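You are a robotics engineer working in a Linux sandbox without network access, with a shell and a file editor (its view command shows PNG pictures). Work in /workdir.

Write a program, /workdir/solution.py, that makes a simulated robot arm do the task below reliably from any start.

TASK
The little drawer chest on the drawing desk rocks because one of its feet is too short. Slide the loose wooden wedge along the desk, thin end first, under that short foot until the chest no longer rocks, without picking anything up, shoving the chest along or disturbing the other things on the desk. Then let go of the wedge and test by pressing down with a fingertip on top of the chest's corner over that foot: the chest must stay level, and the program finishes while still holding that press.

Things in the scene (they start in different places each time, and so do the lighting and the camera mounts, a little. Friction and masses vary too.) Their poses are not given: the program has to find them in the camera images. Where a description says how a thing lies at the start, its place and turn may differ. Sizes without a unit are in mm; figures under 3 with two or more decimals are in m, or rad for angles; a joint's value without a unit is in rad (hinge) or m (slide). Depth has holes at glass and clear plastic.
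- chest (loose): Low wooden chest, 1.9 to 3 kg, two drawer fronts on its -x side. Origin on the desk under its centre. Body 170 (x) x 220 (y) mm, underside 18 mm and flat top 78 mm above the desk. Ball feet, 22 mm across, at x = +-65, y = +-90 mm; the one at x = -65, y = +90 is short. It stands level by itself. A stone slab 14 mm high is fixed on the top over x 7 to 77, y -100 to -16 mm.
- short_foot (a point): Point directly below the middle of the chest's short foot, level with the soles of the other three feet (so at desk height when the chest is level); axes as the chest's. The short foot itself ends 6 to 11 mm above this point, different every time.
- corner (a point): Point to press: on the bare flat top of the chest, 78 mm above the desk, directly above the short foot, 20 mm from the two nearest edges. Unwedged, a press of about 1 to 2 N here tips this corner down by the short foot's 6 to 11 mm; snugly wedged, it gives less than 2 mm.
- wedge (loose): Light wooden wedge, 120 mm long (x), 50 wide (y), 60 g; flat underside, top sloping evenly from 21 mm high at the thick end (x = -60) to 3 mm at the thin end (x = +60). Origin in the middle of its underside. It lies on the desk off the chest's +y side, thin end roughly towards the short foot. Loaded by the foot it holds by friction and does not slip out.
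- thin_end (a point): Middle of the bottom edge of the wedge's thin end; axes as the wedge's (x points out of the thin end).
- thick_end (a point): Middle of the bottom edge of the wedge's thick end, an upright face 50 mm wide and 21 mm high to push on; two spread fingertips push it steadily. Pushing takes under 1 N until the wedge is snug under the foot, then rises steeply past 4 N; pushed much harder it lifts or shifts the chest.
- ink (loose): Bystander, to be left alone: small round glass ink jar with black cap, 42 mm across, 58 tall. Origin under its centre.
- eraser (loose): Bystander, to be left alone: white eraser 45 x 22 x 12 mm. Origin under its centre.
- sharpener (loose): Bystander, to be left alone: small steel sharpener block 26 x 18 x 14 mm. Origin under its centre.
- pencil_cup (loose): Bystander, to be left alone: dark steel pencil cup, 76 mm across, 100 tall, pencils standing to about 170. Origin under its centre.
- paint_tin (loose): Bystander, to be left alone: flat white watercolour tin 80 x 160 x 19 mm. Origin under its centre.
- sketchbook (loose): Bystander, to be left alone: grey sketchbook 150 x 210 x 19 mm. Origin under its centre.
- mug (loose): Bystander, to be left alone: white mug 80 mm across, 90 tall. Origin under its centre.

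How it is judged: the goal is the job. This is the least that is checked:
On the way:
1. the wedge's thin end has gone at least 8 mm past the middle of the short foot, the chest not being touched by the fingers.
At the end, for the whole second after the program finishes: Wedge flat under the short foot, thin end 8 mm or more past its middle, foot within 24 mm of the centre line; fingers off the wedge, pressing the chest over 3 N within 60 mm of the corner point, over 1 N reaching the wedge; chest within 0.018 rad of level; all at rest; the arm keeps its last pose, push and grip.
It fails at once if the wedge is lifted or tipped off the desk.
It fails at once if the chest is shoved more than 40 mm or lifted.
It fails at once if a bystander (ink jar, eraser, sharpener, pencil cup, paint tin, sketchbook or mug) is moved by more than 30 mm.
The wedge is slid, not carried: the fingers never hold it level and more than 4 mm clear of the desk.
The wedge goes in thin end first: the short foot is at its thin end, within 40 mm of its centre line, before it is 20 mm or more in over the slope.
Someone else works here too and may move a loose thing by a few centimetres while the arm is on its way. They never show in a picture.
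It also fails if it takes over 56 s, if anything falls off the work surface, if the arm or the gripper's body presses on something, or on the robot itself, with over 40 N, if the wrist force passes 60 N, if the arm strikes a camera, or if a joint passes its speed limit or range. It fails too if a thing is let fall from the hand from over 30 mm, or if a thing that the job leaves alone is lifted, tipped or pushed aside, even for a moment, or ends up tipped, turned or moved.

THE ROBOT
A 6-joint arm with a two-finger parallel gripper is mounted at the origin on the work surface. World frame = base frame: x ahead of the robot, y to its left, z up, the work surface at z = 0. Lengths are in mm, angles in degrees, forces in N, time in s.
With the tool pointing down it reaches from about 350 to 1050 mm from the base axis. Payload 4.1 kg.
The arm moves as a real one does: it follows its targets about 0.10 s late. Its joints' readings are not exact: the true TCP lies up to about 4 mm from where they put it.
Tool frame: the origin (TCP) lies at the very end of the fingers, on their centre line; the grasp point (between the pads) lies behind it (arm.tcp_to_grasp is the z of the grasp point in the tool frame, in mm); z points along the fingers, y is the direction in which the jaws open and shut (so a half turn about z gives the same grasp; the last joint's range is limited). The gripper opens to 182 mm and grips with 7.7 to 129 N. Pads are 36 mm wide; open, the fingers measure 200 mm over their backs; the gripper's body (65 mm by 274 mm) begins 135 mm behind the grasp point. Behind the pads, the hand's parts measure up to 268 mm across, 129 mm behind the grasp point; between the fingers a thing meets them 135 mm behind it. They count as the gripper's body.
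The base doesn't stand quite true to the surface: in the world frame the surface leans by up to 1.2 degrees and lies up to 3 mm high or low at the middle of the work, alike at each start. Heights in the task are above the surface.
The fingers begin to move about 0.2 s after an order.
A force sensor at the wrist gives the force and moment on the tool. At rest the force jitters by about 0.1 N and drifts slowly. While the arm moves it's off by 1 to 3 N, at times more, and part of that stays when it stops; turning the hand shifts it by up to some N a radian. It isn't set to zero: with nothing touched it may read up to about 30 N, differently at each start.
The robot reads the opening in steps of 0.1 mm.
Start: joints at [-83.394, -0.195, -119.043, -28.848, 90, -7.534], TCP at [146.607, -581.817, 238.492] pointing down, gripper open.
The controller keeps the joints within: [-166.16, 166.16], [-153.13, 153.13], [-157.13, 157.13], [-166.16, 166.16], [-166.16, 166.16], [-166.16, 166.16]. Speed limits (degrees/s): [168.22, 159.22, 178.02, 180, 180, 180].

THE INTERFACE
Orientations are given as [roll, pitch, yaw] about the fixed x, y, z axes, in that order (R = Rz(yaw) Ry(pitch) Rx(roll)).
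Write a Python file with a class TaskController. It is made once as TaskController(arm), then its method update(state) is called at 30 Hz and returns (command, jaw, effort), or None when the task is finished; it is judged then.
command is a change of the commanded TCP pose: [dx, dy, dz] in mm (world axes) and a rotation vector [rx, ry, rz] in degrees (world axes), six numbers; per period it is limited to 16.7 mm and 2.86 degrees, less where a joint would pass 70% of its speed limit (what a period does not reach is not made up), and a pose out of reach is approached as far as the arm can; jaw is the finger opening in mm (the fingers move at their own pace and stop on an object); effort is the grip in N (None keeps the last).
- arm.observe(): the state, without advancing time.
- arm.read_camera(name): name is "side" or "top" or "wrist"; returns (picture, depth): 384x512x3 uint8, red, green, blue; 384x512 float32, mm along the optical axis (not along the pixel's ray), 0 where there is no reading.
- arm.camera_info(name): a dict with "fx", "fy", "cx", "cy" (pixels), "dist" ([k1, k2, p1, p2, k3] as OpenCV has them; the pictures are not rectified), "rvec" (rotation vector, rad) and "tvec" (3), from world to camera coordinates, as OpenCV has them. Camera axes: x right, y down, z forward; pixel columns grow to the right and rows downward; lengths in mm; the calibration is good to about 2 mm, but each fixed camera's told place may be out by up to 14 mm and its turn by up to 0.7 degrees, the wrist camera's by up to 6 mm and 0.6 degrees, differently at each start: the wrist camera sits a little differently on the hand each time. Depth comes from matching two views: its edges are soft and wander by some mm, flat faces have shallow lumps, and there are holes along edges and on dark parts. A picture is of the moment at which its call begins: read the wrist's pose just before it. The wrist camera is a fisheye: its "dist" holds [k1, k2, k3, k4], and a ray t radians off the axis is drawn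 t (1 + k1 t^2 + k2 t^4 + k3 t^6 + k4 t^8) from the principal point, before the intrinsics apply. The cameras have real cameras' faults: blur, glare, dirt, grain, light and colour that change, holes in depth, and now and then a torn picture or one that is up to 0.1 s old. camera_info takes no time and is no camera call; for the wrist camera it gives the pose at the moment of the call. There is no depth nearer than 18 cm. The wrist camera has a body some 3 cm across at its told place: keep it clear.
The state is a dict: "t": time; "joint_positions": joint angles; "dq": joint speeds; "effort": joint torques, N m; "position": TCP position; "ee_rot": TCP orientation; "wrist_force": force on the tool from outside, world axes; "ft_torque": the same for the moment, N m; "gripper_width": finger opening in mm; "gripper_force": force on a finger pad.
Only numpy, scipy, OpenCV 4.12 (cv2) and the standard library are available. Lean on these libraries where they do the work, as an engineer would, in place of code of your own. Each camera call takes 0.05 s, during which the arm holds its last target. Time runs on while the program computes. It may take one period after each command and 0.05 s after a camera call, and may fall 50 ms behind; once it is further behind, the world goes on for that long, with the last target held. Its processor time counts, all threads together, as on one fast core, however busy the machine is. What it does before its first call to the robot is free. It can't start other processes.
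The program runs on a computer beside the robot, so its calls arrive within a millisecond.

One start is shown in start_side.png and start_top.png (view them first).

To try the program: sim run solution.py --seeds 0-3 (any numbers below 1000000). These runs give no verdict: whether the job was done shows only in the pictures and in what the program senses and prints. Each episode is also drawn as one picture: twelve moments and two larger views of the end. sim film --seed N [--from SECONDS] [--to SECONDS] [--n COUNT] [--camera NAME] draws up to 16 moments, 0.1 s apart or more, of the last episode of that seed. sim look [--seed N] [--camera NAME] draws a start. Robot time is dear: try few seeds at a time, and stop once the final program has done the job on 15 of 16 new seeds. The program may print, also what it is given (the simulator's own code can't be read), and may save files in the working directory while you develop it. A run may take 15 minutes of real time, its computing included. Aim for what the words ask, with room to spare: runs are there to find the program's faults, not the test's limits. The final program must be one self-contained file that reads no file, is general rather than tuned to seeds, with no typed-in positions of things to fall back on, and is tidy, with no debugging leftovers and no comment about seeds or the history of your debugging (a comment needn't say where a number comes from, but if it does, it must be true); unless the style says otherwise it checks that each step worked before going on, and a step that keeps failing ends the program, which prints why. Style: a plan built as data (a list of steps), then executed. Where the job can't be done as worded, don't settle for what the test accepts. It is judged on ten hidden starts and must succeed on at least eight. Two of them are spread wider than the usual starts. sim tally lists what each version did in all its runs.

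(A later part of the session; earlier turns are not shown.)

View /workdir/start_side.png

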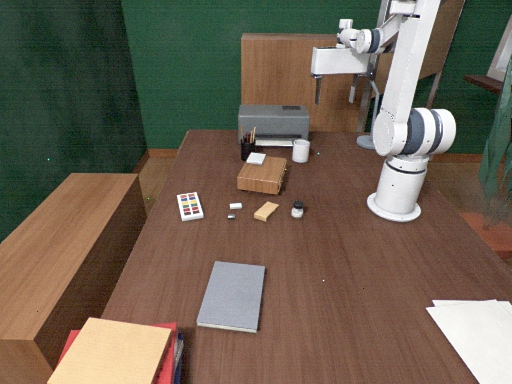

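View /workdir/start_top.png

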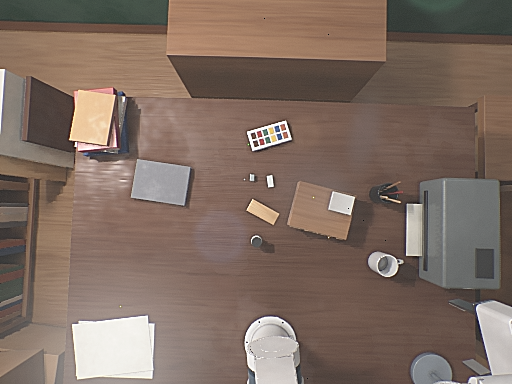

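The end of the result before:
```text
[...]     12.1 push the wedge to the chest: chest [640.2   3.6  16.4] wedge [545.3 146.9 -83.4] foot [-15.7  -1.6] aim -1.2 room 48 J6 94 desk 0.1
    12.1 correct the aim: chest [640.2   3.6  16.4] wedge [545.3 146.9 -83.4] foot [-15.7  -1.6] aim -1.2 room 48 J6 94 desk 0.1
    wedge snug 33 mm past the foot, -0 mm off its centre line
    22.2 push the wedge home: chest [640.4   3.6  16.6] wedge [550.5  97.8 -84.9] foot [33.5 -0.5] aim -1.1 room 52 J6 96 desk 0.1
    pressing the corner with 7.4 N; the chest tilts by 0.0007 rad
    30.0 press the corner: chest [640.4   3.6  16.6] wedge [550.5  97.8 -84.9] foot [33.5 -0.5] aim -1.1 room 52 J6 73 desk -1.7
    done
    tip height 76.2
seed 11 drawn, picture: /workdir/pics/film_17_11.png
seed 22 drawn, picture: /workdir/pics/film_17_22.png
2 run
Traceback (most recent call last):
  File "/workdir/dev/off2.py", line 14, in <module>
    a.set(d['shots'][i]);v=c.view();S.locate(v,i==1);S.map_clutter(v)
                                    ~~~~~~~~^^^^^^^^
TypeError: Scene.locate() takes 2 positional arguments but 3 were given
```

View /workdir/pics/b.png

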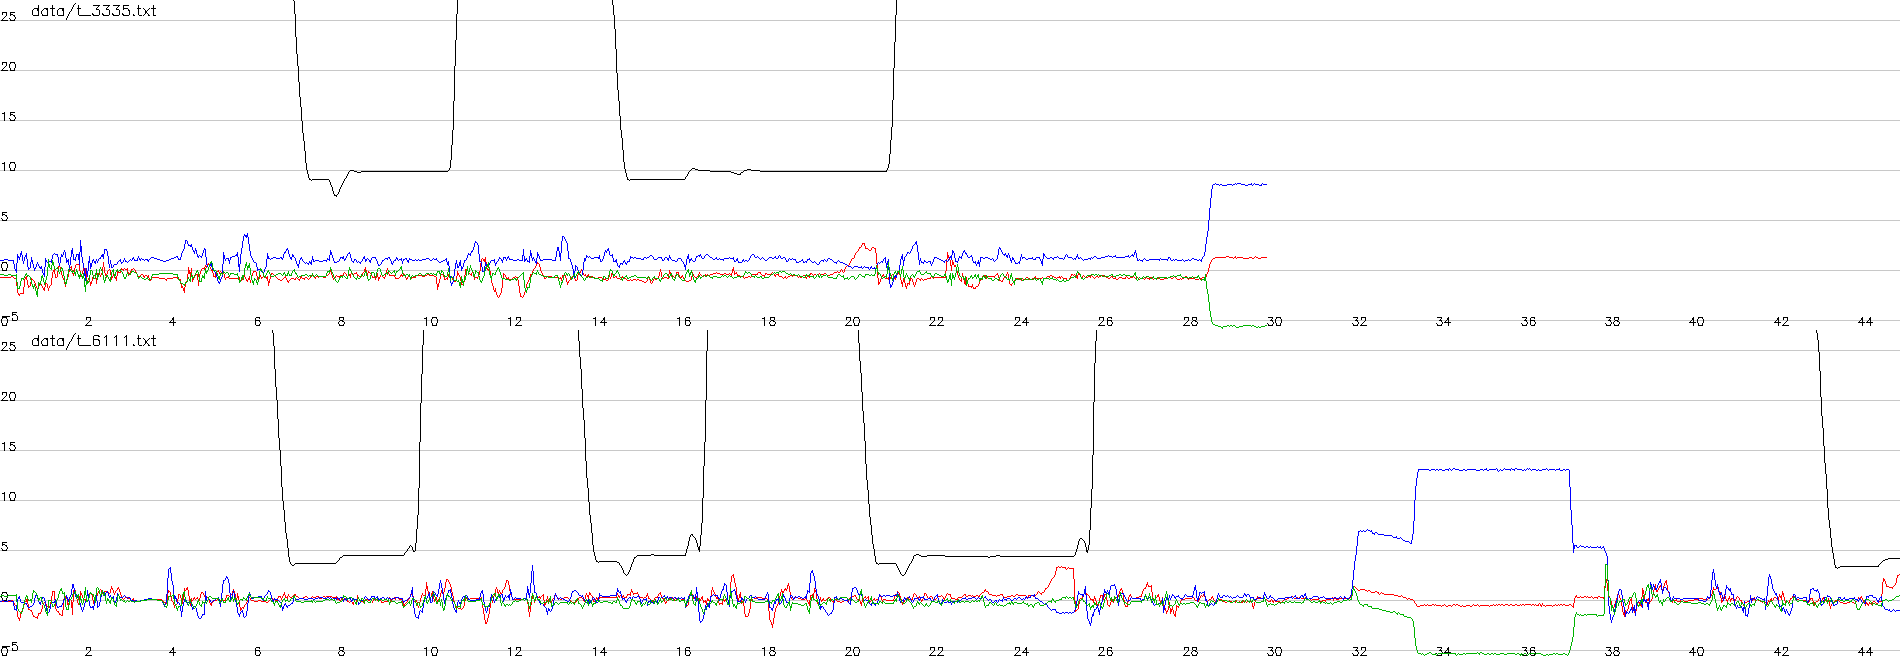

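```bash
cd /workdir; awk '$1>30.5&&$1<34&&NR%3==0' data/t_6111.txt; echo;  awk '$1>43.5&&$1<47&&NR%3==0' data/t_6111.txt
```

View /workdir/pics/film_17_22.png

```text
30.583 432.065 -44.427 76.092 -2.326 431.833 -44.107 74.978 -2.326 -6.523 4.351 -4.275 0.429 0.000
30.683 432.169 -44.459 75.946 -2.326 431.833 -44.107 74.778 -2.326 -6.596 4.263 -4.207 0.429 0.000
30.783 432.271 -44.486 75.803 -2.326 431.833 -44.107 74.578 -2.326 -6.565 4.366 -4.474 0.429 0.000
30.883 432.383 -44.521 75.674 -2.326 431.833 -44.107 74.378 -2.326 -6.605 4.317 -4.327 0.429 0.000
30.983 431.737 -44.330 75.043 -2.326 431.833 -44.107 74.178 -2.326 -6.459 3.988 -4.554 0.429 0.000
31.083 431.389 -44.230 74.604 -2.326 431.833 -44.107 73.978 -2.326 -6.634 4.179 -4.340 0.429 0.000
31.183 431.523 -44.270 74.495 -2.326 431.833 -44.107 73.778 -2.326 -6.664 4.253 -4.299 0.429 0.000
31.283 431.636 -44.302 74.373 -2.326 431.833 -44.107 73.578 -2.326 -6.879 4.160 -4.399 0.429 0.000
31.383 431.747 -44.333 74.246 -2.326 431.833 -44.107 73.378 -2.326 -6.901 4.163 -4.475 0.429 0.000
31.483 431.859 -44.368 74.120 -2.326 431.833 -44.107 73.178 -2.326 -6.778 4.243 -4.448 0.429 0.000
31.583 431.969 -44.401 73.992 -2.326 431.833 -44.107 72.978 -2.326 -6.793 4.179 -4.410 0.429 0.000
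31.683 432.085 -44.433 73.869 -2.326 431.833 -44.107 72.778 -2.326 -6.604 4.113 -4.480 0.429 0.000
31.783 432.195 -44.466 73.740 -2.326 431.833 -44.107 72.578 -2.326 -6.538 4.282 -4.384 0.429 0.000
31.883 432.304 -44.497 73.613 -2.326 431.833 -44.107 72.378 -2.326 -6.466 4.114 -4.427 0.429 0.000
31.983 432.416 -44.531 73.486 -2.326 431.833 -44.107 72.178 -2.326 -6.330 4.156 -4.295 0.429 0.000
32.083 432.244 -44.465 73.218 -2.326 431.833 -44.107 72.044 -2.326 -4.910 4.337 -1.052 0.429 1.649
32.183 432.284 -44.461 73.125 -2.326 431.833 -44.107 72.044 -2.326 -6.037 4.790 2.207 0.429 3.308
32.283 432.299 -44.461 73.118 -2.326 431.833 -44.107 72.038 -2.326 -6.271 5.159 2.387 0.429 3.388
32.383 432.297 -44.463 73.117 -2.326 431.833 -44.107 72.020 -2.326 -6.277 4.993 2.401 0.429 3.362
32.483 432.298 -44.462 73.118 -2.326 431.833 -44.107 72.002 -2.326 -6.485 4.938 2.294 0.429 3.309
32.583 432.304 -44.465 73.122 -2.326 431.833 -44.107 71.982 -2.326 -6.568 5.215 2.097 0.429 3.258
32.683 432.313 -44.468 73.129 -2.326 431.833 -44.107 71.960 -2.326 -6.842 5.091 1.939 0.429 3.194
32.783 432.317 -44.469 73.132 -2.326 431.833 -44.107 71.938 -2.326 -6.864 5.138 1.841 0.429 3.133
33.033 432.325 -44.473 73.137 -2.326 431.833 -44.107 71.914 -2.326 -7.053 5.180 1.629 0.429 3.058
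33.133 432.330 -44.476 73.142 -2.326 431.833 -44.107 71.888 -2.326 -7.158 5.144 1.515 0.429 2.992
33.233 432.337 -44.478 73.147 -2.326 431.833 -44.107 71.861 -2.326 -7.385 5.207 1.322 0.429 2.915
33.333 432.347 -44.482 73.153 -2.326 431.833 -44.107 71.830 -2.326 -7.722 5.221 1.215 0.429 2.831
33.433 432.351 -44.484 73.156 -2.326 431.833 -44.107 71.799 -2.326 -7.842 5.243 1.034 0.429 2.738
33.533 432.387 -44.472 73.045 -2.326 431.833 -44.107 71.797 -2.326 -9.868 6.730 6.472 0.429 5.495
33.633 432.413 -44.470 73.004 -2.326 431.833 -44.107 71.846 -2.326 -10.760 7.274 8.397 0.429 6.463
33.733 432.412 -44.469 73.004 -2.326 431.833 -44.107 71.902 -2.326 -10.856 7.427 8.442 0.429 6.461
33.833 432.413 -44.468 73.004 -2.326 431.833 -44.107 71.958 -2.326 -10.848 7.265 8.412 0.429 6.461
33.933 432.413 -44.469 73.005 -2.326 431.833 -44.107 72.013 -2.326 -10.796 7.360 8.469 0.429 6.461

43.583 523.331 36.463 3.348 -2.397 523.781 37.213 3.497 -2.396 -6.744 3.900 -4.343 26.026 0.000
43.683 523.344 36.461 3.358 -2.397 523.781 37.213 3.497 -2.396 -6.846 3.868 -4.360 26.026 0.000
43.883 523.343 36.460 3.356 -2.397 523.919 35.332 3.472 -2.414 -6.650 3.820 -4.459 26.026 0.000
43.983 523.344 36.452 3.357 -2.403 524.195 31.569 3.422 -2.450 -7.190 4.641 -4.562 26.026 0.000
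44.083 523.508 34.042 3.358 -2.436 524.402 28.746 3.385 -2.478 -6.576 4.596 -4.655 26.026 0.000
44.183 523.743 30.209 3.357 -2.467 524.420 28.502 3.381 -2.480 -6.925 3.630 -4.912 26.026 0.000
44.283 523.842 28.406 3.357 -2.477 524.263 28.381 3.381 -2.480 -6.764 3.893 -4.131 26.026 0.000
44.383 523.860 28.109 3.358 -2.479 523.787 28.010 3.379 -2.480 -6.877 4.147 -4.345 26.026 0.000
44.483 523.882 27.795 3.376 -2.479 523.631 27.888 3.378 -2.480 -7.065 4.257 -4.896 26.026 0.000
44.583 523.812 27.521 3.812 -2.480 523.631 27.888 3.378 -2.480 -5.487 4.877 -5.076 26.026 0.757
44.683 523.791 27.488 4.084 -2.480 523.631 27.888 3.378 -2.480 -5.415 4.849 -5.525 26.026 0.702
44.783 523.811 27.482 4.168 -2.480 523.596 27.861 3.378 -2.480 -5.613 4.807 -5.731 26.026 0.574
44.883 523.792 27.490 4.177 -2.480 523.280 27.615 3.377 -2.480 -5.151 4.711 -5.716 26.026 0.707
44.983 523.605 27.519 4.193 -2.480 522.684 27.151 3.374 -2.480 -4.299 5.217 -5.618 26.026 1.215
45.083 522.900 27.159 4.075 -2.481 522.053 26.659 3.371 -2.480 -3.616 5.658 -5.559 26.026 1.488
45.183 522.466 26.268 4.244 -2.483 521.422 26.167 3.368 -2.480 -3.904 5.434 -5.828 26.026 1.587
45.283 521.731 25.663 4.186 -2.483 520.791 25.676 3.366 -2.480 -3.770 5.631 -5.870 26.026 1.521
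45.383 521.033 25.197 4.140 -2.482 520.160 25.184 3.363 -2.480 -3.872 5.643 -6.136 26.026 1.509
45.483 520.366 24.765 4.109 -2.481 519.528 24.693 3.360 -2.480 -3.619 5.425 -6.171 26.026 1.594
45.583 519.716 24.315 4.094 -2.481 518.897 24.201 3.358 -2.480 -3.786 5.350 -6.070 26.026 1.537
45.683 519.071 23.853 4.083 -2.480 518.266 23.709 3.355 -2.480 -3.819 5.429 -6.147 26.026 1.499
45.783 518.432 23.373 4.074 -2.480 517.635 23.218 3.352 -2.480 -4.050 5.369 -6.258 26.026 1.543
45.883 517.796 22.885 4.067 -2.480 517.004 22.726 3.349 -2.480 -3.929 5.449 -6.194 26.026 1.502
45.983 517.161 22.397 4.063 -2.480 516.373 22.235 3.347 -2.480 -3.856 5.514 -6.365 26.026 1.473
46.083 516.529 21.903 4.059 -2.480 515.742 21.743 3.344 -2.480 -3.700 5.562 -6.238 26.026 1.497
46.183 515.898 21.411 4.057 -2.480 515.110 21.251 3.341 -2.480 -3.511 5.440 -6.326 26.026 1.463
46.283 515.267 20.946 4.054 -2.480 514.479 20.760 3.338 -2.480 -3.804 6.018 -6.090 26.026 1.698
46.383 514.625 20.511 4.047 -2.480 514.059 20.432 3.337 -2.480 -3.713 6.764 -6.295 26.026 1.945
46.483 514.051 20.115 4.022 -2.480 514.059 20.432 3.337 -2.480 -3.876 6.946 -6.269 26.026 1.937
46.583 513.964 20.024 4.028 -2.480 514.364 20.670 3.337 -2.480 -3.788 7.020 -6.144 26.026 1.888
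46.683 513.964 20.023 4.027 -2.480 517.407 23.041 3.337 -2.480 -3.800 7.066 -6.143 26.026 1.889
46.783 513.967 20.023 4.027 -2.480 519.581 24.734 3.337 -2.480 -4.301 6.941 -6.168 26.026 1.859
46.883 517.100 19.581 5.500 -2.485 519.581 24.734 3.337 -2.480 -6.710 4.373 -4.715 26.026 0.000
46.983 519.462 19.892 5.906 -2.486 519.581 24.734 5.573 -2.480 -6.560 3.860 -4.260 26.026 0.000
```

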